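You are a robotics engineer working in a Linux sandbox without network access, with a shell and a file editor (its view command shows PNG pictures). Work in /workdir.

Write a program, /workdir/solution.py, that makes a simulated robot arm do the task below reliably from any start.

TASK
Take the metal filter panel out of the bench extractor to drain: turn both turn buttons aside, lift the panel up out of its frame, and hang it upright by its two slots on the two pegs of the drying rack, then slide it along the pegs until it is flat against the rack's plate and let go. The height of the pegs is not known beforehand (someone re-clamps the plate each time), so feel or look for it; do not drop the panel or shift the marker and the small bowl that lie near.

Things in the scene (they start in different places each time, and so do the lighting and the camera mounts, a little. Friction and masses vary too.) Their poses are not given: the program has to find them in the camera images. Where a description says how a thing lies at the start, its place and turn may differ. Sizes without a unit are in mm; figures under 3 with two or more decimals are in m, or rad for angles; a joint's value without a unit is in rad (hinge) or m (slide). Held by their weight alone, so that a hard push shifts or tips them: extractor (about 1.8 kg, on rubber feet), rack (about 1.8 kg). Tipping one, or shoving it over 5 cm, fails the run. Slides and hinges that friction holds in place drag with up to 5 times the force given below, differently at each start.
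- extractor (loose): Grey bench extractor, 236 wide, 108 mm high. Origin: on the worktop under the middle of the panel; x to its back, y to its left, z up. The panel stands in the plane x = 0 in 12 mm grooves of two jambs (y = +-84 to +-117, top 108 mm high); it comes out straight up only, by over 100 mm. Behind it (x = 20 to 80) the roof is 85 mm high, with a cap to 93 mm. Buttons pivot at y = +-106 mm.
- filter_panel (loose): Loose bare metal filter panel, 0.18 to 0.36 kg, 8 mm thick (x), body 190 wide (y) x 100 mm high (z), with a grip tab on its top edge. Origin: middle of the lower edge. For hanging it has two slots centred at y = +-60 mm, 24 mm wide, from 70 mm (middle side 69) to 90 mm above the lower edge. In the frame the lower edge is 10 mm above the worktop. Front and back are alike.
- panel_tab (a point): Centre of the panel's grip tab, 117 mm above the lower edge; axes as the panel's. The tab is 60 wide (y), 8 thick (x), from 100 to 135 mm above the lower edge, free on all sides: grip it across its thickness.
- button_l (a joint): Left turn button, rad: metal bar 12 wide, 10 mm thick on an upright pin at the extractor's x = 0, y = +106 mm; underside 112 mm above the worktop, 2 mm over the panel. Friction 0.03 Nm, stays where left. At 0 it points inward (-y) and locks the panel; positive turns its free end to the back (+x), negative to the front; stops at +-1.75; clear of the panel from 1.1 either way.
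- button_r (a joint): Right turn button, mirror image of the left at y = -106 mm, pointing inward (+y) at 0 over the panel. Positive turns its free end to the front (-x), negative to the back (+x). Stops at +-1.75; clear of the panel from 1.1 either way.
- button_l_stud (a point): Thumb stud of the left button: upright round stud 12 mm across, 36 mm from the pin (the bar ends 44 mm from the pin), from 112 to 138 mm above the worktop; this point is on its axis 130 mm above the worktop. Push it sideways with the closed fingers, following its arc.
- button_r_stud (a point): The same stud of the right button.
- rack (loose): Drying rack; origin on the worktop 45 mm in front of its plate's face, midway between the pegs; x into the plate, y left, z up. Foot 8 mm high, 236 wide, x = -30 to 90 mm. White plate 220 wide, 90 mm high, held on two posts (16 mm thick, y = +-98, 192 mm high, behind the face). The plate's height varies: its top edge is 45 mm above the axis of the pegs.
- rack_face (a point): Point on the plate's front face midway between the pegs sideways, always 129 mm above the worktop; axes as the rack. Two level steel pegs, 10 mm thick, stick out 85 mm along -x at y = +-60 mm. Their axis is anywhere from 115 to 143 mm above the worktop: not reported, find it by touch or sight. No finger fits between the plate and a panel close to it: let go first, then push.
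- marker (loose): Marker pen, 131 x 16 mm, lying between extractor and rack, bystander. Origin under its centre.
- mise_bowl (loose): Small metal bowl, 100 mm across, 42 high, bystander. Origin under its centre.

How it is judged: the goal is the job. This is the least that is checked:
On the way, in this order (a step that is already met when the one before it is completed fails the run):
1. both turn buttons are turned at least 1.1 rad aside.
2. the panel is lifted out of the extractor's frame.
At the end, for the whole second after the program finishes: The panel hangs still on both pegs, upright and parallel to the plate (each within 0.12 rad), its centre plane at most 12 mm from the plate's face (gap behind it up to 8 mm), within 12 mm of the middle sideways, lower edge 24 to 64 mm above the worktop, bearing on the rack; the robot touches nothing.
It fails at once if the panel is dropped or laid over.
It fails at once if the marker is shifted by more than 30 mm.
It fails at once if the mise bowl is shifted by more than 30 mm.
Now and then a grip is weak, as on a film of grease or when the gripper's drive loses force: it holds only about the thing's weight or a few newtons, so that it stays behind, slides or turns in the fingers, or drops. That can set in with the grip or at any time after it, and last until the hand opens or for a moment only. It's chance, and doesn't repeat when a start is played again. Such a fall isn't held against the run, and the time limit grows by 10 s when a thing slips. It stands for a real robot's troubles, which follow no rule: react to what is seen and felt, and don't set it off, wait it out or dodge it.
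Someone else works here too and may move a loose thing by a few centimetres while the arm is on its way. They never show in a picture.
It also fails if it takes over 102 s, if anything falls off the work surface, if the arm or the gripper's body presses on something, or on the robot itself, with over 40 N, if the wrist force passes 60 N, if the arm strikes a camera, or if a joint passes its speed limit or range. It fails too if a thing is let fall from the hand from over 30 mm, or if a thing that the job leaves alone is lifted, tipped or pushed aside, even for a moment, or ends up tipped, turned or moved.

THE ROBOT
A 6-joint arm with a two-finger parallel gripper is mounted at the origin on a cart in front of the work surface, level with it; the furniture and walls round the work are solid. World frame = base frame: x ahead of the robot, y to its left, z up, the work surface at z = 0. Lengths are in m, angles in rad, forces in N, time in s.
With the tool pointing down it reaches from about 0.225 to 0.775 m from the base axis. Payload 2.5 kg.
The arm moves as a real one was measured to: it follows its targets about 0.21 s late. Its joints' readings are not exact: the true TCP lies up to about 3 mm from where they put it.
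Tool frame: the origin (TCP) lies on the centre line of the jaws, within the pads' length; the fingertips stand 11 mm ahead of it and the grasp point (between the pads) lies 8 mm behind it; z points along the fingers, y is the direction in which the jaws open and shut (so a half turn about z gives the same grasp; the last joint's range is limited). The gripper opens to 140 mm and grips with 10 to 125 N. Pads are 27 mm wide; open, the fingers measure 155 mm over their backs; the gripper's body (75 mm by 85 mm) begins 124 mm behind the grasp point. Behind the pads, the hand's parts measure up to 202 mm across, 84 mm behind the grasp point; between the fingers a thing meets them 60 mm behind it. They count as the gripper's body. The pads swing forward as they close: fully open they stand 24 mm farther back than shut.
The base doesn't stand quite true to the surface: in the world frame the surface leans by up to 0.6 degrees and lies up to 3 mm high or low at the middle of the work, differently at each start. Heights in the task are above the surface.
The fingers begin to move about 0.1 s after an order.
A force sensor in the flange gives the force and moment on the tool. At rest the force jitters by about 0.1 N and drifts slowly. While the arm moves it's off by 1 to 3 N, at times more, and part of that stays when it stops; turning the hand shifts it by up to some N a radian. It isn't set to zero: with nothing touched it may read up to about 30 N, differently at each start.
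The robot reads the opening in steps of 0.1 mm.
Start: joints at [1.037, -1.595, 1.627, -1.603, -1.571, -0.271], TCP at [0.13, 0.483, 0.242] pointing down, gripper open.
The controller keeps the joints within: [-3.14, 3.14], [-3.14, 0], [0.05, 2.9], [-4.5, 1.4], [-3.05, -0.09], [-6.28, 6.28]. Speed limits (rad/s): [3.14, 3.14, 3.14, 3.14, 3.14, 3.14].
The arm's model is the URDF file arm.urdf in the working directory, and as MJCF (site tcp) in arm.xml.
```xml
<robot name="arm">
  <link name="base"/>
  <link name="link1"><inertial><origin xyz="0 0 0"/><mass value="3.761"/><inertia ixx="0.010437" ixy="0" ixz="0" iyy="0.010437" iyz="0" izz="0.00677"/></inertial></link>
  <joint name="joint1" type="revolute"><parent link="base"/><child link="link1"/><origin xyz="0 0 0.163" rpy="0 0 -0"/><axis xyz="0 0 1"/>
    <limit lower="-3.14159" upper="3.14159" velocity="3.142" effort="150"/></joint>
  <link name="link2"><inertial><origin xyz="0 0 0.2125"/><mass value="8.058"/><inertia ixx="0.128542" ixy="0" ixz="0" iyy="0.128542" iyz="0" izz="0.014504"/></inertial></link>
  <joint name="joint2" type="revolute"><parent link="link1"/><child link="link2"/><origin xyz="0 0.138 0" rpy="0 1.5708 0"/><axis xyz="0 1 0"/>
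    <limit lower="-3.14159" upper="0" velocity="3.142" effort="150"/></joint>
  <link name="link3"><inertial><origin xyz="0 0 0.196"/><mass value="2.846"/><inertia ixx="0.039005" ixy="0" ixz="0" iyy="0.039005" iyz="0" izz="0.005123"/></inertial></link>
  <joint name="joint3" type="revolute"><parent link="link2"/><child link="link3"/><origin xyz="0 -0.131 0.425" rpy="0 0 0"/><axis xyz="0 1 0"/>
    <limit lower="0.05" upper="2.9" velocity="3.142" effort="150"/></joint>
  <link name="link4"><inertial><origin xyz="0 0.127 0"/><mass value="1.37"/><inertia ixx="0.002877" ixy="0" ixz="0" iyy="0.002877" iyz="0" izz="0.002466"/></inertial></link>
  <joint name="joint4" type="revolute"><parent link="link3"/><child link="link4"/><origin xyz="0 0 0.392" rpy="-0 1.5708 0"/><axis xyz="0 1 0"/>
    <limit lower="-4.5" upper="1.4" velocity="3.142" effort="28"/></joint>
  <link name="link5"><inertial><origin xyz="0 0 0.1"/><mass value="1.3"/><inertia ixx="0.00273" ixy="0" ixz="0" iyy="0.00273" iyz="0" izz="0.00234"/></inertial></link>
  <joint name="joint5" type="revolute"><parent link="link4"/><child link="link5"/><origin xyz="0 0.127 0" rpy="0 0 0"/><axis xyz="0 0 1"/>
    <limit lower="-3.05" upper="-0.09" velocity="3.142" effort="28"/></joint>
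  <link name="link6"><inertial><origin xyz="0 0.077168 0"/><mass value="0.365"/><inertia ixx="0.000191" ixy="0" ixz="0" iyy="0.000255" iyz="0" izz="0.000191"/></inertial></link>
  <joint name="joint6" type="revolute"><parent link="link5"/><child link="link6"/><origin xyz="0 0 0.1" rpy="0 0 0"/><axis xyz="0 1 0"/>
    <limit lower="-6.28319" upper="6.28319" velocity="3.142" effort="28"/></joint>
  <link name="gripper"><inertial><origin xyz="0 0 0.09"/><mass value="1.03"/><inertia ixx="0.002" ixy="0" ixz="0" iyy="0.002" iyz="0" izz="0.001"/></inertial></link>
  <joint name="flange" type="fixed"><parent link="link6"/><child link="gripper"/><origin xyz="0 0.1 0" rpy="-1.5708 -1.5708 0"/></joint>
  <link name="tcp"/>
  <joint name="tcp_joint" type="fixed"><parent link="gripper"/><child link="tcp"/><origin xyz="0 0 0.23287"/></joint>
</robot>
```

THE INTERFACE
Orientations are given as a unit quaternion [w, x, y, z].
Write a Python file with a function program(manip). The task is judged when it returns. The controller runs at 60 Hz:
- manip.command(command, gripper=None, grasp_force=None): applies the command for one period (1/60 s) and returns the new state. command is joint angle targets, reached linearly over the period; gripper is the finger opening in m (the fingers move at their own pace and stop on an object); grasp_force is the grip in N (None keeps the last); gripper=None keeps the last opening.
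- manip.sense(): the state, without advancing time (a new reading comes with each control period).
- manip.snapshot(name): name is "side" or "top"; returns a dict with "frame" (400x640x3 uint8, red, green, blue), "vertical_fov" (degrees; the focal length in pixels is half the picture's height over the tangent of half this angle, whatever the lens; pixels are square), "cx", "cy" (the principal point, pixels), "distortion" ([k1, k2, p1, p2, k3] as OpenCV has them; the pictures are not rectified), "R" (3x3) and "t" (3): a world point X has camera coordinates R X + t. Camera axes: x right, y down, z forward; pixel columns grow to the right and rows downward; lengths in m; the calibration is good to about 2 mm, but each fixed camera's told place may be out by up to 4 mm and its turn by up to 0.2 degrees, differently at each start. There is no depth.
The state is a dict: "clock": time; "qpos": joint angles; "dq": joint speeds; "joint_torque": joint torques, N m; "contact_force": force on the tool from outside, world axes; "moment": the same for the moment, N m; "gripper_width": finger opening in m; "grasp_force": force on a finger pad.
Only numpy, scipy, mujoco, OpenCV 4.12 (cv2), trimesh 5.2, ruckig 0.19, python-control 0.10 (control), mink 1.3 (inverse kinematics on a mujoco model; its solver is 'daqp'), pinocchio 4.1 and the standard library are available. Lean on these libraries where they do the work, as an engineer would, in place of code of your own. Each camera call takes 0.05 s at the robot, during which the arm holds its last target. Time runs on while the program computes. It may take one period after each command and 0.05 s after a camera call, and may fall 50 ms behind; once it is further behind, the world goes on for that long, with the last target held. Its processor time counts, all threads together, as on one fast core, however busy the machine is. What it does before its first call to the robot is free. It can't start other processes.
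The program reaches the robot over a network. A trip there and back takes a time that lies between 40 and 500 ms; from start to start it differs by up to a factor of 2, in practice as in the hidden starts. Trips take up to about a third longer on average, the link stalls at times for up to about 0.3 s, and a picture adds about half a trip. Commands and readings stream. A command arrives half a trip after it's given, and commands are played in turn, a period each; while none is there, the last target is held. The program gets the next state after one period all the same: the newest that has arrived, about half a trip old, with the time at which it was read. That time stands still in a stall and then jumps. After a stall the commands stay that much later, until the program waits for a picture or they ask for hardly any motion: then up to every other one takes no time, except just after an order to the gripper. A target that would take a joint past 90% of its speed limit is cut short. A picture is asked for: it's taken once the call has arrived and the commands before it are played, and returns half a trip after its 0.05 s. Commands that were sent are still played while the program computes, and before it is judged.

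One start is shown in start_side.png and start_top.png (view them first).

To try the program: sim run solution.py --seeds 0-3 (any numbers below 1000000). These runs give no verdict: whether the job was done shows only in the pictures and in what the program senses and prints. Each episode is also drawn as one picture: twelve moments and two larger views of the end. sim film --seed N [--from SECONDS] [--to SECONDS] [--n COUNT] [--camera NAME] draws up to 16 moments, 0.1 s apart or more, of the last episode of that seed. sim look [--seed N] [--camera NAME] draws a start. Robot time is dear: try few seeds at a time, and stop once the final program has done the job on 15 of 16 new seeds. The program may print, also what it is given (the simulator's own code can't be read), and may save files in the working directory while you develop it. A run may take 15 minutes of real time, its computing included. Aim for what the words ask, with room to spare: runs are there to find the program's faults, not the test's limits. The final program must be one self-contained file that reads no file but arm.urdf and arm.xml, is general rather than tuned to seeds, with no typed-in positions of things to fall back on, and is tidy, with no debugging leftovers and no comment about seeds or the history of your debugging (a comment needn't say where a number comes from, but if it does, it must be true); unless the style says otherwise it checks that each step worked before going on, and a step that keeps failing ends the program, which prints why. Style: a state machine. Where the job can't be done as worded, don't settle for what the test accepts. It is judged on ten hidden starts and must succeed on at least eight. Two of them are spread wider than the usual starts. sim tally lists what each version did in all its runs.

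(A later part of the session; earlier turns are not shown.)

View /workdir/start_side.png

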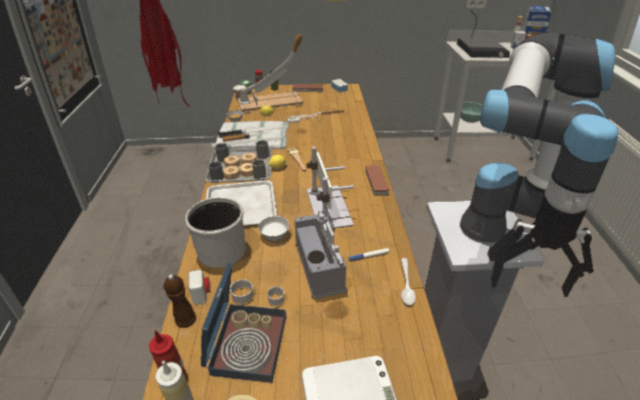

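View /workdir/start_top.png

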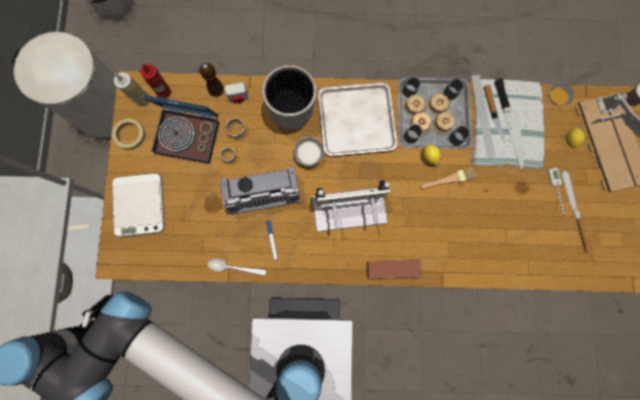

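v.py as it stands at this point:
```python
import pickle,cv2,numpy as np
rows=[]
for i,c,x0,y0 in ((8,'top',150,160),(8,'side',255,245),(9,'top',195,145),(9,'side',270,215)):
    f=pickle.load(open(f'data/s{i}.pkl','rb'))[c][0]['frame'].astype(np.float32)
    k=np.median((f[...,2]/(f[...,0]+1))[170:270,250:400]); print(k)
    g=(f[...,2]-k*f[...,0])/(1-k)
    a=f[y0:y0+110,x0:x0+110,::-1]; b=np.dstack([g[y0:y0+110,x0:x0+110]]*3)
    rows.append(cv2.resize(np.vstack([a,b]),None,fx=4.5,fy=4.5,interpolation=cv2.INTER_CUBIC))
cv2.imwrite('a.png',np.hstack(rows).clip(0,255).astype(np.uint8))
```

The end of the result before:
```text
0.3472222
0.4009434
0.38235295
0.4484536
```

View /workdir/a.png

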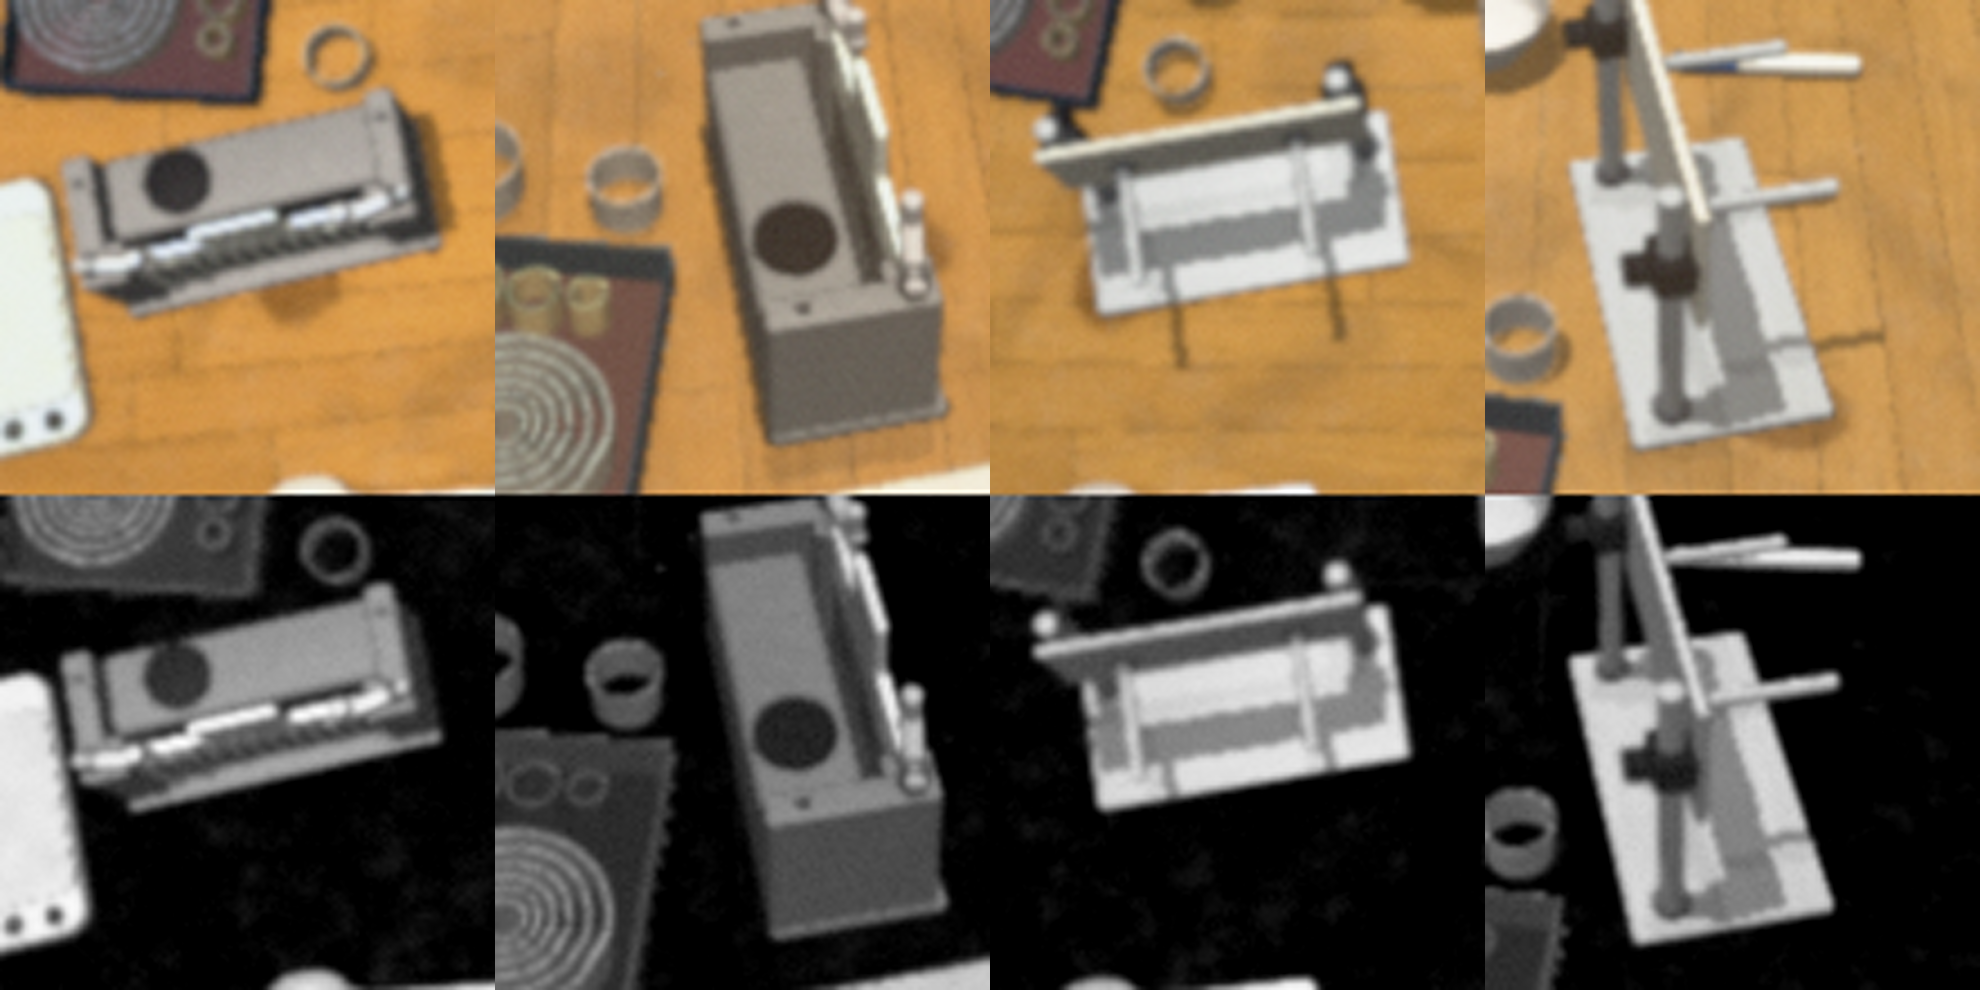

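```bash
cd /workdir; python3 -c "
import mujoco;print(mujoco.__version__, mujoco.mj_multiRay.__doc__)"
cat > vis.py <<'E'
import itertools

import cv2
import mujoco
import numpy as np
from scipy.optimize import least_squares
from scipy.spatial.transform import Rotation

cv2.setNumThreads(1)
MM = 1e-3
CAMERAS = ("top", "side")


# ---------------------------------------------------------------- geometry

def frame(position=(0, 0, 0), rotvec=(0, 0, 0)):
    """Homogeneous transform from a position and a rotation vector."""
    T = np.eye(4)
    T[:3, :3] = cv2.Rodrigues(np.array(rotvec, float))[0]
    T[:3, 3] = position
    return T


def apply(T, points):
    return np.asarray(points) @ T[:3, :3].T + T[:3, 3]


class Solid:
    """A box, or a cylinder along `axis`, given by its extents in mm. Tone: 0 black, 1 white."""

    def __init__(self, x, y, z, tone, axis=None):
        extents = np.sort(np.array([x, y, z], float)) * MM
        self.centre = extents.mean(1)
        self.half = (extents[:, 1] - extents[:, 0]) / 2
        self.tone, self.axis = tone, axis

    def add_to(self, body):
        if self.axis is None:
            return body.add_geom(type=mujoco.mjtGeom.mjGEOM_BOX, pos=self.centre, size=self.half)
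        reach = np.eye(3)[self.axis] * self.half
        return body.add_geom(type=mujoco.mjtGeom.mjGEOM_CYLINDER, size=[self.half[self.axis - 1], 0, 0],
                             fromto=np.r_[self.centre - reach, self.centre + reach])

    def edges(self, eye, step=5 * MM):
        """Rows of (point, tangent) along every line that may show as an edge from `eye`."""
        unit, rows = np.eye(3), []

        def line(offset, axis):
            count = max(1, int(2 * self.half[axis] / step))
            along = ((np.arange(count) + 0.5) / count * 2 - 1) * self.half[axis]
            rows.append(np.c_[self.centre + offset + np.outer(along, unit[axis]),
                              np.tile(unit[axis], (count, 1))])

        if self.axis is None:
            for axis, a, b in itertools.product(range(3), (-1, 1), (-1, 1)):
                line((a * unit[axis - 1] + b * unit[axis - 2]) * self.half, axis)
        else:
            axis, radius = unit[self.axis], self.half[self.axis - 1]
            side = np.cross(axis, eye - self.centre)
            side /= np.linalg.norm(side)
            angles = np.linspace(0, 2 * np.pi, max(8, int(2 * np.pi * radius / step)), endpoint=False)
            ring = np.outer(np.cos(angles), side) + np.outer(np.sin(angles), np.cross(axis, side))
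            for sign in (-1, 1):
                line(sign * radius * side, self.axis)
                rows.append(np.c_[self.centre + sign * axis * self.half + radius * ring, np.cross(axis, ring)])
        return np.vstack(rows)


def pair(x, y, z, tone, axis=None):
    """A solid and its mirror image in y."""
    return [Solid(x, sign * np.array(y), z, tone, axis) for sign in (1, -1)]


# Sizes that the task does not give were estimated from camera pictures.
BUTTON = [Solid((-6, 6), (-44, 8), (112, 122), 0.9), Solid((-6, 6), (-42, -30), (122, 138), 0.9, 2)]
SHAPES = {
    "extractor": [Solid((-25, 85), (-118, 118), (0, 10), 0.6),
                  Solid((20, 80), (-96, 96), (10, 85), 0.6),
                  Solid((26, 74), (21, 69), (85, 93), 0.1, 2),
                  *pair((-16, 85), (96, 117), (10, 108), 0.6),
                  *pair((-16, -6), (84, 96), (10, 108), 0.6),
                  *pair((6, 16), (84, 96), (10, 108), 0.6)],
    "button_l": BUTTON,
    "button_r": BUTTON,
    "panel": [Solid((-4, 4), (-95, 95), (0, 70), 0.95),
              Solid((-4, 4), (-48, 48), (70, 90), 0.95),
              *pair((-4, 4), (72, 95), (70, 90), 0.95),
              Solid((-4, 4), (-95, 95), (90, 100), 0.95),
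              Solid((-4, 4), (-30, 30), (100, 135), 0.95)],
    "rack": [Solid((-30, 90), (-118, 118), (0, 8), 0.85),
             *pair((57, 73), (90, 106), (8, 192), 0.85, 2)],
    "plate": [Solid((45, 53), (-110, 110), (-45, 45), 1.0),
              *pair((-40, 45), (55, 65), (-5, 5), 0.85, 0),
              *pair((53, 77), (86, 110), (-10, 10), 0.1),
              *pair((77, 91), (90, 106), (-8, 8), 0.1, 0)],
}
# Generous hull of the arm, to tell what it hides: link, end points, radius.
ARM_HULL = [("link2", (0, 0, 0, 0, 0, 0.425), 0.075), ("link3", (0, 0, 0, 0, 0, 0.392), 0.062),
            ("link4", (0, 0, 0, 0, 0.127, 0), 0.062), ("link5", (0, 0, -0.02, 0, 0, 0.1), 0.058),
            ("link6", (0, -0.02, 0, 0, 0.17, 0), 0.058)]


# ---------------------------------------------------------------- vision

class Picture:
    """A snapshot, reduced to a channel that is zero on the worktop, lit or shaded."""

    def __init__(self, name, shot):
        self.name = name
        self.rgb = shot["frame"].astype(np.float32)
        self.focal = self.rgb.shape[0] / 2 / np.tan(np.radians(shot["vertical_fov"]) / 2)
        self.centre = np.array([shot["cx"], shot["cy"]])
        self.distortion = shot["distortion"]
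        self.told_view = frame(shot["t"])
        self.told_view[:3, :3] = shot["R"]
        red, _, blue = self.read(self.rgb, self.pixels(apply(self.told_view, reachable_ground(0.02)))).T
        ratio = float(np.median(blue / (red + 1)))
        self.grey = np.maximum((self.rgb[..., 2] - ratio * self.rgb[..., 0]) / (1 - ratio), 0)
        self.grey /= float(np.median(red))
        smooth = cv2.GaussianBlur(self.grey, (0, 0), 1.0)
        self.slope = np.dstack([cv2.Sobel(smooth, -1, *order, scale=1 / 8) for order in ((1, 0), (0, 1))])

    def pixels(self, points):
        """Pixel positions of points given in camera axes."""
        k1, k2, p1, p2, k3 = self.distortion
        x, y = points[..., 0] / points[..., 2], points[..., 1] / points[..., 2]
        r2 = x * x + y * y
        radial = 1 + r2 * (k1 + r2 * (k2 + r2 * k3)) + 2 * (p1 * y + p2 * x)
        return np.stack([x * radial + p2 * r2, y * radial + p1 * r2], -1) * self.focal + self.centre

    @staticmethod
    def read(image, pixels):
        grid = pixels.astype(np.float32).reshape(-1, pixels.shape[-2], 2)
        return cv2.remap(image, grid, None, cv2.INTER_LINEAR).reshape(pixels.shape[:-1] + image.shape[2:])

    def find_edges(self, pixels, normals, reach):
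        """Distance along each normal to the nearby step to brighter, and whether there is one."""
        offsets = np.arange(-reach - 1, reach + 1.01, 0.5)
        profile = self.read(self.grey, pixels[:, None] + offsets[:, None] * normals[:, None])
        rise, offsets = profile[:, 2:] - profile[:, :-2], offsets[2:-2]
        before, at, after = rise[:, :-2], rise[:, 1:-1], rise[:, 2:]
        merit = np.where((at >= before) & (at > after) & (at > 0.04), at, 0) * np.exp(-(offsets / reach) ** 2)
        best = (np.arange(len(pixels)), merit.argmax(1))
        bend = np.minimum(before[best] - 2 * at[best] + after[best], -1e-6)
        return offsets[best[1]] + 0.25 * (before[best] - after[best]) / bend, merit[best] > 0


def reachable_ground(step):
    """Points on the worktop in front of the robot and within its reach."""
    x, y = np.meshgrid(np.arange(0.3, 0.775, step), np.arange(-0.7, 0.7, step))
    inside = np.hypot(x, y) < 0.775
    return np.c_[x[inside], y[inside], np.zeros(inside.sum())]


class Scene:
    """The estimated state of the bench, refined by fitting the shapes' edges to pictures."""

    # Expected spread of each group of unknowns about its starting value.
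    SPREAD = {"top": [2 * MM] * 3 + [0.0016] * 3, "side": [2 * MM] * 3 + [0.0016] * 3,
              "worktop": [1.8 * MM, 0.005, 0.005],
              "extractor": [0.02, 0.02, 0.1], "rack": [0.02, 0.02, 0.1], "plate": [0.02],
              "button_l": [0.3], "button_r": [0.3], "panel": [0.01, 0.01, 0.01, 0.05, 0.02, 0.02]}

    def __init__(self):
        self.state = {name: np.zeros(len(spread)) for name, spread in self.SPREAD.items()}
        self.state["plate"][0] = 129 * MM
        self.middle = reachable_ground(0.02).mean(0)[:2]
        self.known = set()
        self.panel_seat = lambda: self.pose("extractor") @ frame((0, 0, 10 * MM))
        spec = mujoco.MjSpec.from_file("arm.xml")
        for link, ends, radius in ARM_HULL:
            spec.body(link).add_geom(type=mujoco.mjtGeom.mjGEOM_CAPSULE, fromto=ends, size=[radius, 0, 0])
        for name, solids in SHAPES.items():
            body = spec.worldbody.add_body(name=name, mocap=True)
            for solid in solids:
                solid.add_to(body)
        self.model = spec.compile()
        self.data = mujoco.MjData(self.model)
        self.tone = np.full(self.model.ngeom, np.nan)
        self.top = np.zeros(self.model.ngeom)
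        for name, solids in SHAPES.items():
            for geom, solid in enumerate(solids, self.model.body(name).geomadr[0]):
                self.tone[geom] = solid.tone
                self.top[geom] = -np.inf if solid.axis == 0 else solid.centre[2] + solid.half[2]

    def pose(self, name):
        value = self.state[name]
        if name == "panel":
            return self.panel_seat() @ frame(value[:3], value[3:])
        if name == "plate":
            return self.pose("rack") @ frame((0, 0, value[0]))
        if name == "button_l":
            return self.pose("extractor") @ frame((0, 106 * MM, 0), (0, 0, value[0]))
        if name == "button_r":
            return self.pose("extractor") @ frame((0, -106 * MM, 0), (0, 0, np.pi + value[0]))
        height, slope = self.state["worktop"][0], self.state["worktop"][1:]
        place = (value[0], value[1], height + slope @ (value[:2] - self.middle))
        return frame(place, (slope[1], -slope[0], 0)) @ frame(rotvec=(0, 0, value[2]))

    def view(self, picture):
        error = self.state[picture.name]
        return frame(error[:3], error[3:]) @ picture.told_view

    def place_shapes(self):
        for name in SHAPES:
            pose = self.pose(name) if name in self.known else frame((0, 0, 10))
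            slot = self.model.body(name).mocapid[0]
            self.data.mocap_pos[slot] = pose[:3, 3]
            mujoco.mju_mat2Quat(self.data.mocap_quat[slot], pose[:3, :3].ravel())
        mujoco.mj_kinematics(self.model, self.data)

    def cast(self, eye, targets):
        """The geom seen towards each target, and how bright it should look (NaN on the robot)."""
        rays = targets - eye
        rays /= np.linalg.norm(rays, axis=1, keepdims=True)
        geom, distance = np.zeros(len(rays), np.int32), np.zeros(len(rays))
        mujoco.mj_multiRay(self.model, self.data, eye, rays.ravel(), None, True, -1,
                           geom, distance, None, len(rays), 5.0)
        body = self.model.geom_bodyid[geom]
        height = np.sum((eye + rays * distance[:, None] - self.data.xpos[body]) * self.data.xmat[body][:, 2::3], 1)
        light = np.where(height > self.top[geom] - 1e-5, 1.0, 0.55)
        return geom, np.where(geom < 0, 0, self.tone[geom] * light)

    def outline(self, name, picture):
        """Visible edge points of a shape in its own axes, with image normals towards the bright side."""
        self.place_shapes()
        pose, view = self.pose(name), self.view(picture)
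        eye = np.linalg.inv(view)[:3, 3].copy()
        own_eye = apply(np.linalg.inv(pose), eye)
        edges = [solid.edges(own_eye) for solid in SHAPES[name]]
        owner = self.model.body(name).geomadr[0] + np.repeat(np.arange(len(edges)), [len(e) for e in edges])
        points, tangents = np.hsplit(np.vstack(edges), 2)
        across = np.cross(tangents, points - own_eye)
        across *= 1.5 * MM / np.linalg.norm(across, axis=1, keepdims=True)
        (geom_a, light_a), (geom_b, light_b) = (self.cast(eye, apply(pose, points + s * across)) for s in (1, -1))
        keep = (np.abs(light_a - light_b) > 0.2) & ((geom_a == owner) | (geom_b == owner))
        near_a, near_b = (self.cast(eye, apply(pose, points[keep] + s * across[keep]))[1] for s in (0.1, -0.1))
        keep[keep] = np.abs(near_a - near_b) > 0.2
        points, across = points[keep], (across * np.sign(light_a - light_b)[:, None])[keep]
        normals = picture.pixels(apply(view @ pose, points + across)) - picture.pixels(apply(view @ pose, points))
        return points, normals / np.linalg.norm(normals, axis=1, keepdims=True)

    def project(self, name, picture, points):
        return picture.pixels(apply(self.view(picture) @ self.pose(name), points))

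    def sweep(self, name, pictures, reach, turn):
        """Move a thing on the worktop to its best match on a grid round its estimate; returns the match."""
        steps = np.arange(-reach, reach + 1e-6, 5 * MM)
        shifts = np.array([(x, y, 0) for x in steps for y in steps])
        start, best = self.state[name].copy(), (-np.inf, None)
        for yaw in start[2] + np.arange(-turn, turn + 1e-6, 0.05):
            self.state[name][2] = yaw
            match, count = np.zeros(len(shifts)), 20
            for picture in pictures:
                points, normals = (rows[::2] for rows in self.outline(name, picture))
                if len(points):
                    view = self.view(picture)
                    seen = apply(view @ self.pose(name), points) + (shifts @ view[:3, :3].T)[:, None]
                    slope = picture.read(picture.slope, picture.pixels(seen))
                    match += np.tanh(np.einsum("snk,nk->sn", slope, normals) / 0.06).sum(1)
                    count += len(points)
            if match.max() / count > best[0]:
                best = (match.max() / count, np.r_[start[:2] + shifts[match.argmax(), :2], yaw])
        self.state[name] = best[1]
        return best[0]

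    def choose(self, name, pictures, candidates):
        """Set a shape's unknowns to the candidate whose edges the pictures support most."""
        support = np.zeros(len(candidates))
        for i, candidate in enumerate(candidates):
            self.state[name] = np.array(candidate, float, ndmin=1)
            for picture in pictures:
                points, normals = self.outline(name, picture)
                if len(points):
                    pixels = self.project(name, picture, points)
                    rise = picture.read(picture.grey, pixels + normals) - picture.read(picture.grey, pixels - normals)
                    support[i] += np.sum(np.tanh(rise / 0.25) - 0.3)
        self.state[name] = np.array(candidates[support.argmax()], float, ndmin=1)
        return support

    def matches(self, shapes, pictures, reach):
        """Pair visible model edges with picture edges; also returns how many were looked for."""
        pairs, sought = [], 0
        for name, picture in itertools.product(shapes, pictures):
            points, normals = self.outline(name, picture)
            if len(points):
                pixels = self.project(name, picture, points)
                offset, found = picture.find_edges(pixels, normals, reach)
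                pairs.append((name, picture, points[found], normals[found], (pixels + offset[:, None] * normals)[found]))
                sought += len(points)
        return pairs, sought

    def agreement(self, shapes, pictures):
        """Share of the shapes' visible edges that the pictures show within a pixel."""
        pairs, sought = self.matches(shapes, pictures, 1.0)
        return sum(len(points) for _, _, points, _, _ in pairs) / max(sought, 1)

    def refine(self, unknowns, shapes, pictures):
        """Robust least-squares fit of the unknowns to the shapes' edges; returns the agreement."""
        prior = np.concatenate([self.state[name] for name in unknowns])
        spread = np.concatenate([self.SPREAD[name] for name in unknowns])
        cuts = np.cumsum([len(self.state[name]) for name in unknowns])[:-1]

        def residuals(change, pairs):
            self.state.update(zip(unknowns, np.split(prior + change * spread, cuts)))
            rows = [change]
            for name, picture, points, normals, seen in pairs:
                miss = np.sum((self.project(name, picture, points) - seen) * normals, 1)
                rows.append(0.6 * np.sign(miss) * np.sqrt(np.log1p((miss / 0.7) ** 2)))
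            return np.concatenate(rows)

        change = np.zeros(len(prior))
        for reach in (3.0, 2.0, 1.5):
            pairs, _ = self.matches(shapes, pictures, reach)
            change = least_squares(residuals, change, args=(pairs,), ftol=1e-4, max_nfev=12).x
            residuals(change, pairs)
        return self.agreement(shapes, pictures)

    def islands(self, picture, count=6):
        """Worktop positions of the patches most like a lone thing of about 230 by 110 mm."""
        ground = reachable_ground(0.01) + (0, 0, 0.04)
        seen = apply(self.view(picture), ground)
        scale = picture.focal / seen[:, 2].mean()
        covered = (picture.grey > 0.12).astype(np.float32)
        inner, outer = (cv2.blur(covered, (int(w * scale), int(h * scale))) for w, h in ((0.22, 0.11), (0.30, 0.22)))
        merit = picture.read(inner - 0.9 * outer, picture.pixels(seen))
        for _ in range(count):
            place = ground[merit.argmax(), :2]
            merit[np.linalg.norm(ground[:, :2] - place, axis=1) < 0.08] = -np.inf
            yield place

    def survey(self, pictures):
        """Find extractor and rack from scratch, along with the cameras' and the worktop's errors."""
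        top, side = pictures
        for name in (*CAMERAS, "worktop"):
            self.state[name][:] = 0
        places = list(self.islands(top))
        found = {"extractor": [], "rack": []}
        for name, parts in THINGS.items():
            self.known = set(parts)
            for x, y in places:
                self.state[name] = np.array([x - 30 * MM, y, 0])
                found[name].append((self.sweep(name, [top], 0.04, 0.7), self.state[name].copy()))
        apart = [(e, r) for e, r in itertools.product(*found.values()) if np.linalg.norm((e[1] - r[1])[:2]) > 0.12]
        extractor, rack = max(apart, key=lambda both: both[0][0] + both[1][0])
        self.dbg = {k: np.round(sorted(s for s, _ in v)[::-1][:3], 2) for k, v in found.items()}
        self.state.update(extractor=extractor[1], rack=rack[1])
        self.known = set(SHAPES)
        self.refine(list(THINGS), list(THINGS), [top])
        self.refine([*THINGS, *CAMERAS, "worktop"], list(THINGS), pictures)
        self.choose("plate", pictures, np.arange(111, 148, 2) * MM)
        self.refine([*THINGS, "plate", *CAMERAS, "worktop"], [*THINGS, "plate"], pictures)
        return min(self.agreement([name], [picture]) for name in (*THINGS, "plate") for picture in pictures)


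THINGS = {"extractor": ("extractor", "panel", "button_l", "button_r"), "rack": ("rack", "plate")}
E
cat > t1.py <<'E'
import pickle,time,sys
from vis import *
np.set_printoptions(precision=4,suppress=True,linewidth=200)
def draw(sc,p,names,cen,z=5,w=50):
    c=sc.project(cen,p,np.array([[0.03,0,0.07]]))[0].astype(int)-w
    im=cv2.resize(cv2.copyMakeBorder(p.rgb,0,100,0,100,0)[c[1]:c[1]+2*w,c[0]:c[0]+2*w,::-1],None,fx=z,fy=z,interpolation=cv2.INTER_CUBIC).clip(0,255).astype(np.uint8)
    for n in names:
        P,N=sc.outline(n,p)
        if not len(P): continue
        px=sc.project(n,p,P); o,f=p.find_edges(px,N,1.0)
        for u,ff in zip(px,f): cv2.circle(im,tuple(((u-c+.5)*z).astype(int).tolist()),1,(0,255,0) if ff else (0,0,255),-1)
    return im
if __name__=='__main__':
  ims=[];res={}
  for i in range(14):
    d=pickle.load(open(f'data/s{i}.pkl','rb'))
    sc=Scene(); sc.data.qpos[:]=[1.037, -1.595, 1.627, -1.603, -1.571, -0.271]
    t=time.process_time()
    ps=[Picture(c,d[c][0]) for c in CAMERAS]
    q=sc.survey(ps)
    for b in('button_l','button_r'): sc.choose(b,ps,np.arange(-1.7,1.71,.1))
    print(i,'%.2fs q %.2f'%(time.process_time()-t,q),getattr(sc,'dbg',0),*[sc.state[k] for k in('extractor','rack','plate','worktop','button_l','button_r')])
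    ims.append(np.hstack([draw(sc,p,THINGS[n],n) for n in THINGS for p in ps]))
  for k in range(0,14,4): cv2.imwrite(f'o{k//4}.png',np.vstack(ims[k:k+4]))
E
OMP_NUM_THREADS=1 python3 t1.py
```

```text
3.10.0 mj_multiRay(m: mujoco._structs.MjModel, d: mujoco._structs.MjData, pnt: typing.Annotated[numpy.typing.NDArray[numpy.float64], "[3, 1]"], vec: typing.Annotated[numpy.typing.NDArray[numpy.float64], "[m, 1]"], geomgroup: typing.Annotated[numpy.typing.NDArray[numpy.uint8], "[6, 1]"] | None, flg_static: bool, bodyexclude: typing.SupportsInt | typing.SupportsIndex, geomid: typing.Annotated[numpy.typing.NDArray[numpy.int32], "[m, 1]", "flags.writeable"], dist: typing.Annotated[numpy.typing.NDArray[numpy.float64], "[m, 1]", "flags.writeable"], normal: typing.Annotated[numpy.typing.NDArray[numpy.float64], "[m, 1]", "flags.writeable"] | None, nray: typing.SupportsInt | typing.SupportsIndex, cutoff: typing.SupportsFloat | typing.SupportsIndex) -> None

Intersect multiple rays emanating from a single point, compute normals if given. Similar semantics to mj_ray, but vec, normal and dist are arrays. Geoms further than cutoff are ignored.

0 2.14s q 0.78 {'extractor': array([0.78, 0.47, 0.42]), 'rack': array([0.84, 0.62, 0.57])} [ 0.5244  0.1357 -0.2141] [ 0.4775 -0.2003  0.1003] [0.1221] [-0.0031  0.0054 -0.0006] [-0.3] [0.2]
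1 2.16s q 0.76 {'extractor': array([0.7 , 0.41, 0.38]), 'rack': array([0.78, 0.62, 0.55])} [ 0.4894 -0.2132  0.174 ] [ 0.531   0.3113 -0.0402] [0.129] [-0.0036 -0.0062  0.0008] [0.1] [-0.1]
2 2.17s q 0.76 {'extractor': array([0.77, 0.55, 0.41]), 'rack': array([0.79, 0.5 , 0.44])} [ 0.5065  0.2678 -0.1806] [ 0.5045 -0.1391 -0.1975] [0.1365] [-0.0043  0.0105  0.0004] [0.] [0.]
3 2.14s q 0.65 {'extractor': array([0.76, 0.44, 0.43]), 'rack': array([0.72, 0.68, 0.62])} [ 0.5275 -0.1544  0.0264] [ 0.4407  0.1699 -0.1486] [0.1433] [-0.0031  0.013  -0.0003] [-0.1] [0.3]
4 2.09s q 0.81 {'extractor': array([0.77, 0.48, 0.42]), 'rack': array([0.79, 0.62, 0.49])} [ 0.5156  0.228  -0.1876] [ 0.5426 -0.1137 -0.144 ] [0.1299] [-0.0037  0.0033 -0.0037] [0.1] [0.4]
5 2.10s q 0.78 {'extractor': array([0.75, 0.45, 0.45]), 'rack': array([0.79, 0.64, 0.57])} [ 0.4477 -0.1974 -0.1046] [ 0.5128  0.1957 -0.1984] [0.1421] [-0.0042  0.0055  0.0077] [0.2] [0.3]
6 2.15s q 0.60 {'extractor': array([0.74, 0.6 , 0.36]), 'rack': array([0.79, 0.53, 0.47])} [ 0.431   0.2124 -0.0599] [ 0.5529 -0.1327 -0.0759] [0.1398] [-0.0019 -0.0007 -0.0042] [0.2] [0.3]
7 2.16s q 0.76 {'extractor': array([0.72, 0.41, 0.4 ]), 'rack': array([0.76, 0.7 , 0.62])} [ 0.4287 -0.0859 -0.1222] [0.4057 0.2301 0.143 ] [0.132] [-0.0022  0.0093  0.0066] [-0.1] [0.]
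8 2.20s q 0.61 {'extractor': array([0.68, 0.47, 0.35]), 'rack': array([0.82, 0.53, 0.42])} [0.5349 0.3104 0.1145] [ 0.4259 -0.2422 -0.0569] [0.1288] [-0.0021 -0.0003 -0.0081] [-0.3] [0.2]
9 2.20s q 0.75 {'extractor': array([0.71, 0.48, 0.4 ]), 'rack': array([0.77, 0.59, 0.56])} [ 0.4506 -0.2011  0.1014] [0.5497 0.2072 0.1885] [0.1396] [-0.006  -0.0074 -0.0007] [0.1] [0.2]
10 2.14s q 0.76 {'extractor': array([0.73, 0.44, 0.43]), 'rack': array([0.79, 0.63, 0.57])} [ 0.4614  0.1359 -0.1599] [ 0.4132 -0.2163  0.1528] [0.1432] [-0.0042 -0.0019  0.0007] [0.] [0.3]
11 2.27s q 0.79 {'extractor': array([0.72, 0.44, 0.35]), 'rack': array([0.84, 0.55, 0.48])} [ 0.5133  0.1203 -0.2079] [ 0.4022 -0.2854 -0.1604] [0.1402] [-0.0039  0.0074 -0.011 ] [-0.1] [-0.1]
12 2.17s q 0.84 {'extractor': array([0.78, 0.42, 0.41]), 'rack': array([0.74, 0.62, 0.61])} [ 0.444  -0.2953 -0.1445] [ 0.4642  0.2727 -0.1667] [0.1302] [-0.0027  0.0117 -0.0032] [-0.1] [0.]
13 2.24s q 0.80 {'extractor': array([0.79, 0.48, 0.38]), 'rack': array([0.81, 0.58, 0.57])} [ 0.4237 -0.2742 -0.115 ] [ 0.5146  0.1286 -0.2206] [0.1293] [-0.0023 -0.0014  0.0029] [-0.1] [0.3]
```

View /workdir/o0.png

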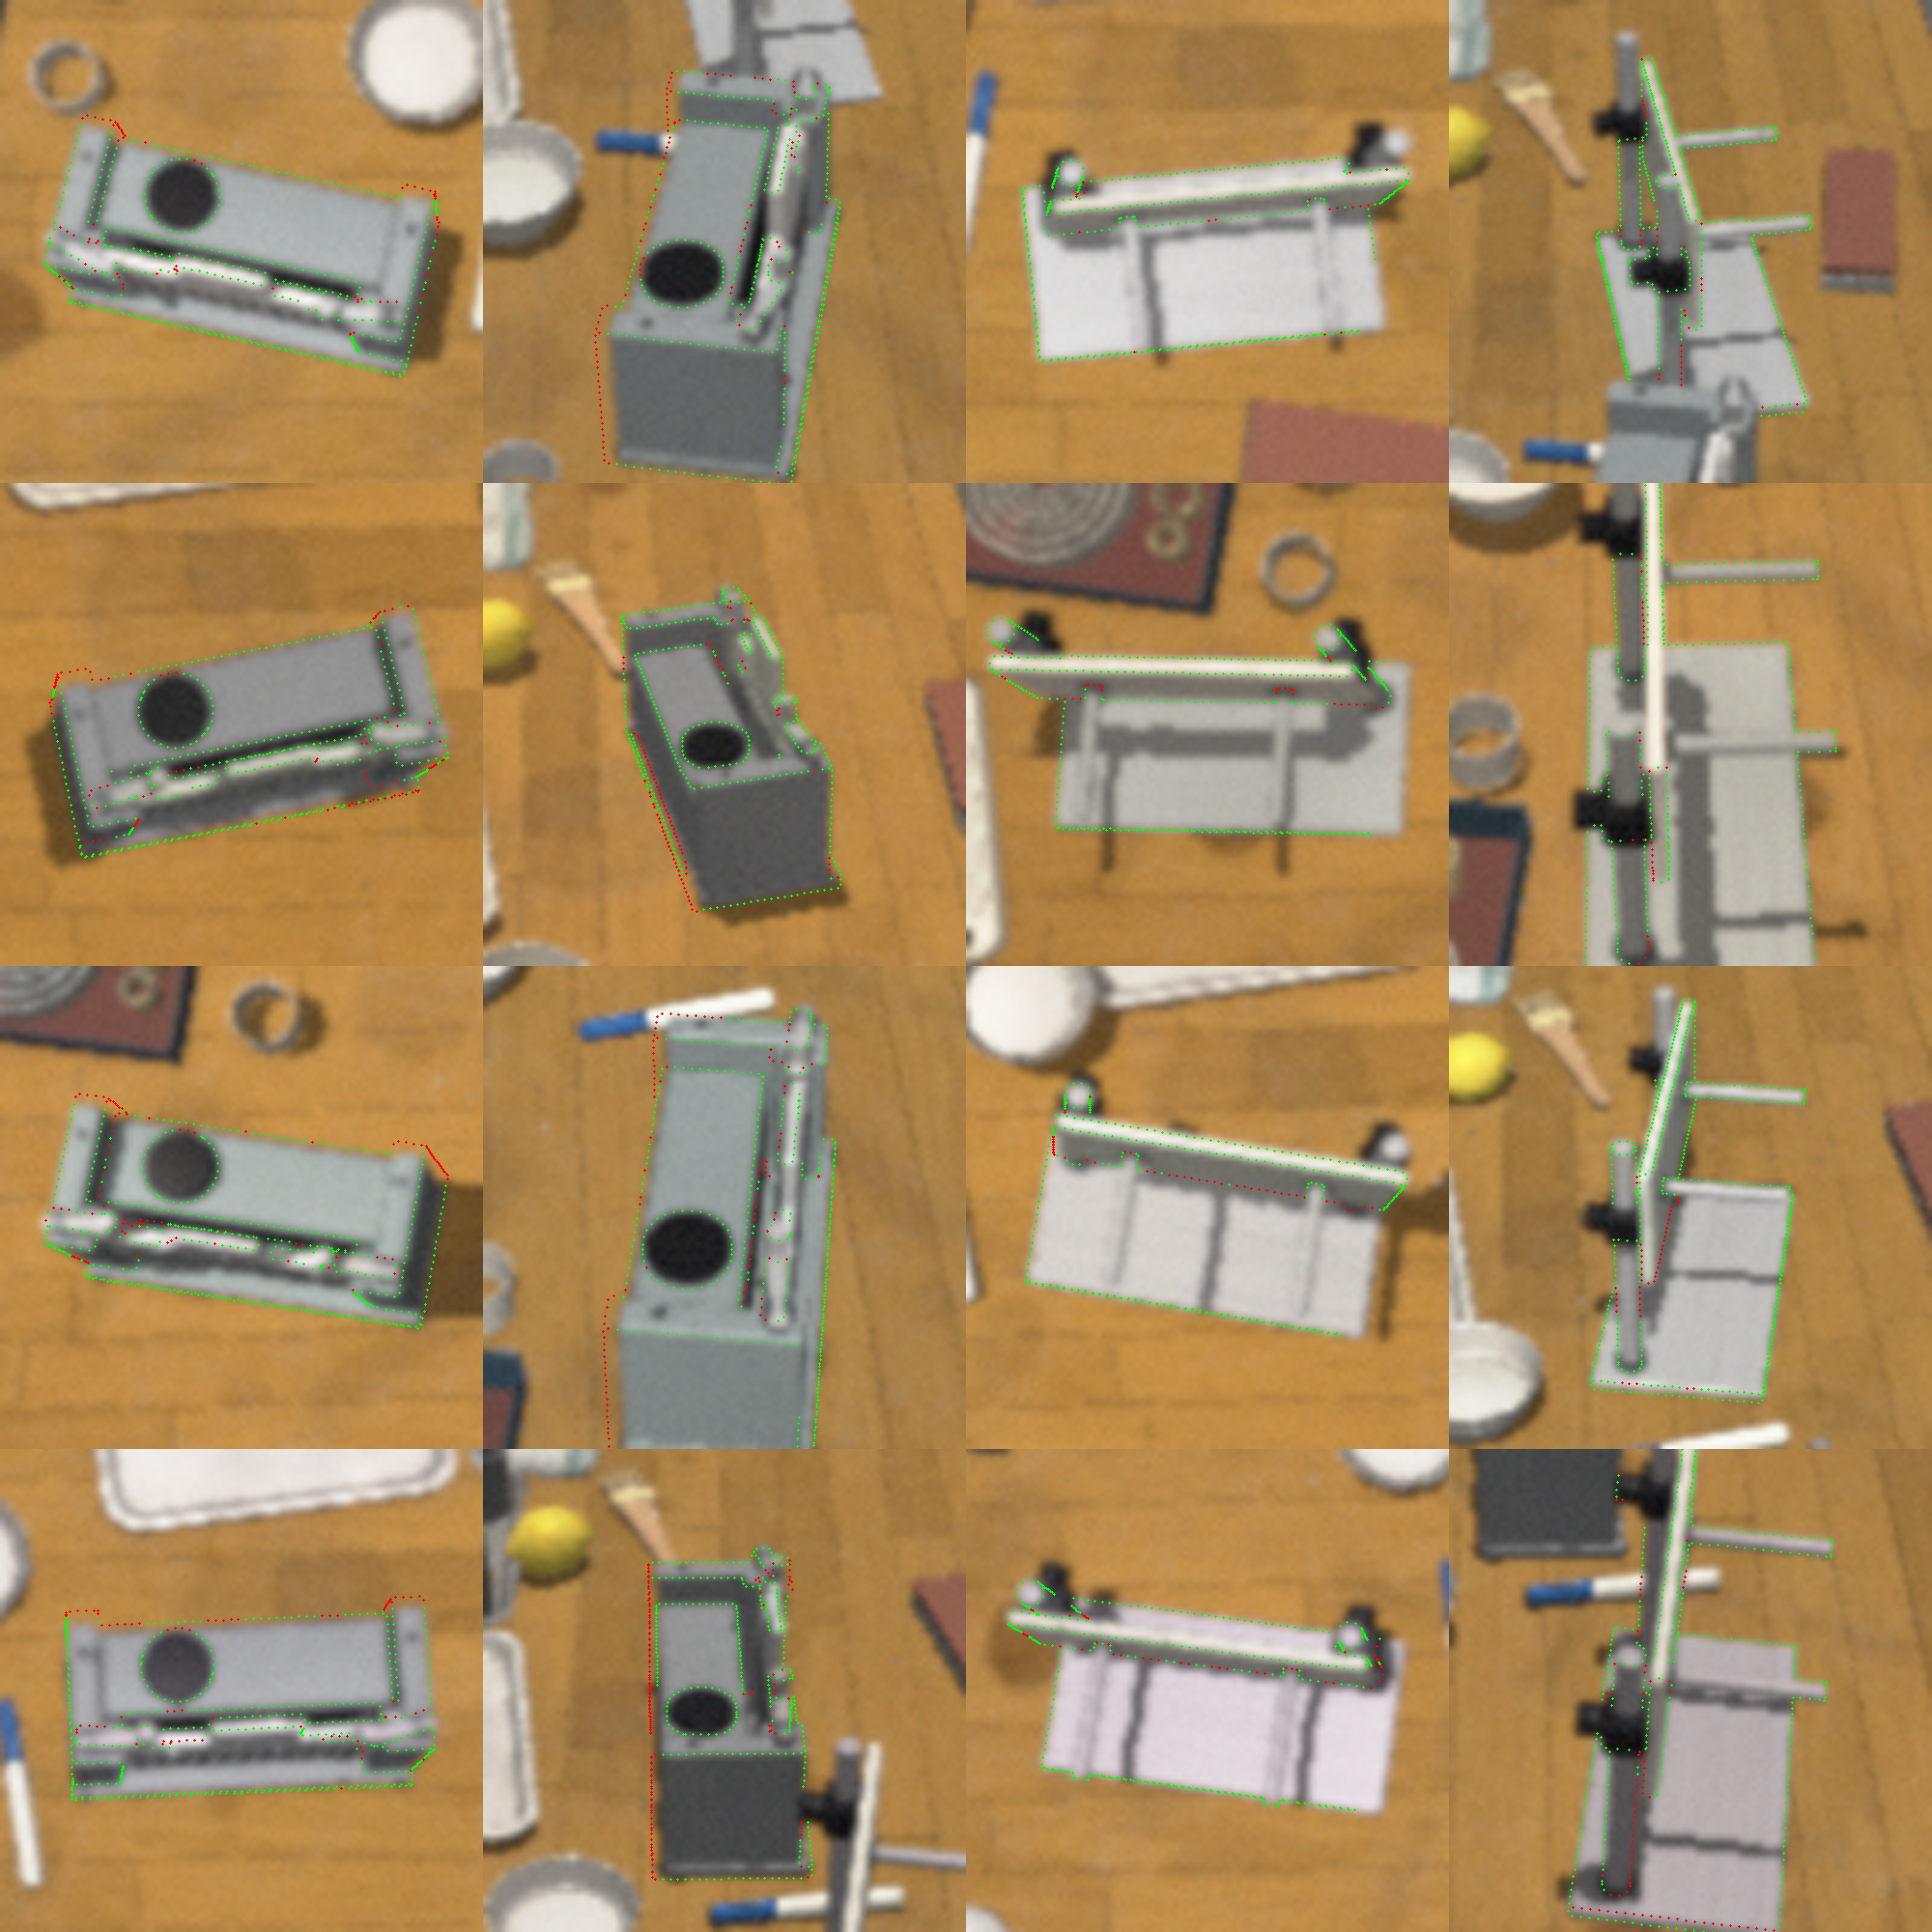

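```bash
cd /workdir; python3 - <<'E'
s=open('vis.py').read()
s=s.replace("add_body(name=name, mocap=True)","add_body(name=name, mocap=True, explicitinertial=True,\n                                           ipos=[0, 0, 0], mass=1, inertia=[1, 1, 1])")
open('vis.py','w').write(s)
E
cat > dims.py <<'E'
import pickle,vis
from vis import *
np.set_printoptions(precision=4,suppress=True,linewidth=200)
D=dict(bx0=-25,bx1=80,bz0=0,bz1=8,rx1=80,rx0=20,cx=50,cy=45,cr=24,jx0=-16,jx1=80,jy0=96,jy1=117,jz=108,px=65,pt=53,fz0=0,fx0=-30,fx1=90,fy=118,k=12,kz=10,kx=91,kr=8,pz=192,pegx=-40,plz0=-45,plz1=45)
def build(d):
    g=type('o',(),d)
    return {"extractor": [Solid((g.bx0, g.bx1), (-118, 118), (g.bz0, g.bz1), 0.6),
                  Solid((g.rx0, g.rx1), (-g.jy0, g.jy0), (g.bz1, 85), 0.6),
                  Solid((g.cx-g.cr, g.cx+g.cr), (g.cy-g.cr, g.cy+g.cr), (85, 93), 0.1, 2),
                  *pair((g.jx0, g.jx1), (g.jy0, g.jy1), (g.bz1, g.jz), 0.6),
                  *pair((g.jx0, -6), (84, g.jy0), (g.bz1, g.jz), 0.6),
                  *pair((6, -g.jx0), (84, g.jy0), (g.bz1, g.jz), 0.6)],
    "rack": [Solid((g.fx0, g.fx1), (-g.fy, g.fy), (g.fz0, 8), 0.85),
             *pair((g.px-8, g.px+8), (90, 106), (8, g.pz), 0.85, 2)],
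    "plate": [Solid((45, g.pt), (-110, 110), (g.plz0, g.plz1), 1.0),
              *pair((g.pegx, 45), (55, 65), (-5, 5), 0.85, 0),
              *pair((g.px-g.k, g.px+g.k), (98-g.k, 98+g.k), (-g.kz, g.kz), 0.1),
              *pair((g.px+g.k, g.kx), (98-g.kr, 98+g.kr), (-g.kr, g.kr), 0.1, 0)]}
import inspect
src=inspect.getsource(Scene.outline).replace("        return points,","        self.own=owner[keep]-self.model.body(name).geomadr[0]\n        return points,")
import textwrap; exec(textwrap.dedent(src),vis.__dict__); Scene.outline=vis.outline
keys=list(D)
for it in range(3):
    SHAPES.update(build(D)); H=np.eye(len(keys))*0.05; b=np.zeros(len(keys)); W=[]
    alt=[{**SHAPES,**build({**D,k:D[k]+1})} for k in keys]
    for i in range(14):
        d=pickle.load(open(f'data/s{i}.pkl','rb'))
        sc=Scene(); sc.data.qpos[:]=[1.037, -1.595, 1.627, -1.603, -1.571, -0.271]
        ps=[Picture(c,d[c][0]) for c in CAMERAS]; q=sc.survey(ps); W.append(np.r_[q,sc.state['worktop'],sc.state['plate']])
        U=['extractor','rack','plate','top','side','worktop']; rows=[]
        for n in('extractor','rack','plate','panel'):
            for p in ps:
                P,N=sc.outline(n,p); own=sc.own; px=sc.project(n,p,P); o,f=p.find_edges(px,N,2.0)
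                if n=='panel': f&=P[:,2]>0.13
                c=np.array([s.centre for s in SHAPES[n]])[own];h=np.array([s.half for s in SHAPES[n]])[own];u=(P-c)/h
                J=[((sc.project(n,p,np.array([s.centre for s in a[n]])[own]+u*np.array([s.half for s in a[n]])[own])-px)*N).sum(1) for a in alt]
                for k in U:
                    for j,s in enumerate(sc.SPREAD[k]):
                        sc.state[k][j]+=s*.01; J.append(((sc.project(n,p,P)-px)*N).sum(1)*100); sc.state[k][j]-=s*.01
                rows.append((np.c_[np.array(J).T,o]/np.sqrt(1+(o/.7)**2)[:,None])[f])
        A=np.vstack(rows); n=len(keys); Jd,Jp,r=A[:,:n],A[:,n:-1],A[:,-1]
        K=np.linalg.inv(Jp.T@Jp+np.eye(Jp.shape[1])*.3); B=Jd.T@Jp
        H+=Jd.T@Jd-B@K@B.T; b+=Jd.T@r-B@K@Jp.T@r
    dx=np.linalg.solve(H,b); D={k:round(float(D[k]+x),1) for k,x in zip(keys,dx)}; print(D); print(np.mean(W,0),np.std(W,0))
E
OMP_NUM_THREADS=1 python3 dims.py
```

```text
{'bx0': -21.4, 'bx1': 79.4, 'bz0': 4.4, 'bz1': 8.7, 'rx1': 79.4, 'rx0': 20.5, 'cx': 51.2, 'cy': 44.6, 'cr': 22.5, 'jx0': -14.1, 'jx1': 79.1, 'jy0': 96.4, 'jy1': 117.1, 'jz': 109.3, 'px': 64.6, 'pt': 53.2, 'fz0': 5.9, 'fx0': -30.6, 'fx1': 90.5, 'fy': 119.0, 'k': 12.3, 'kz': 12.2, 'kx': 90.7, 'kr': 8.9, 'pz': 193.9, 'pegx': -39.7, 'plz0': -43.4, 'plz1': 43.5}
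[ 0.8355 -0.0034  0.0038 -0.0022  0.1348] [0.0469 0.0011 0.0061 0.0049 0.0065]
{'bx0': -20.6, 'bx1': 79.3, 'bz0': 5.4, 'bz1': 8.2, 'rx1': 79.5, 'rx0': 20.8, 'cx': 51.5, 'cy': 44.5, 'cr': 22.2, 'jx0': -13.3, 'jx1': 79.2, 'jy0': 96.7, 'jy1': 117.1, 'jz': 109.5, 'px': 64.4, 'pt': 53.3, 'fz0': 7.0, 'fx0': -30.6, 'fx1': 90.5, 'fy': 119.1, 'k': 12.5, 'kz': 12.9, 'kx': 90.7, 'kr': 9.0, 'pz': 194.1, 'pegx': -39.5, 'plz0': -42.3, 'plz1': 42.7}
[ 0.8022 -0.0026  0.0008 -0.0003  0.1362] [0.1541 0.0011 0.0056 0.0042 0.0066]
{'bx0': -20.4, 'bx1': 79.1, 'bz0': 5.7, 'bz1': 7.7, 'rx1': 79.5, 'rx0': 20.9, 'cx': 51.5, 'cy': 44.4, 'cr': 22.2, 'jx0': -13.0, 'jx1': 79.2, 'jy0': 96.8, 'jy1': 117.1, 'jz': 109.5, 'px': 64.3, 'pt': 53.3, 'fz0': 7.2, 'fx0': -30.5, 'fx1': 90.5, 'fy': 119.0, 'k': 12.5, 'kz': 13.2, 'kx': 90.7, 'kr': 9.1, 'pz': 194.1, 'pegx': -39.4, 'plz0': -41.9, 'plz1': 42.4}
[ 0.7984 -0.0021 -0.0001  0.0003  0.1365] [0.1583 0.0011 0.0058 0.0044 0.0066]
```

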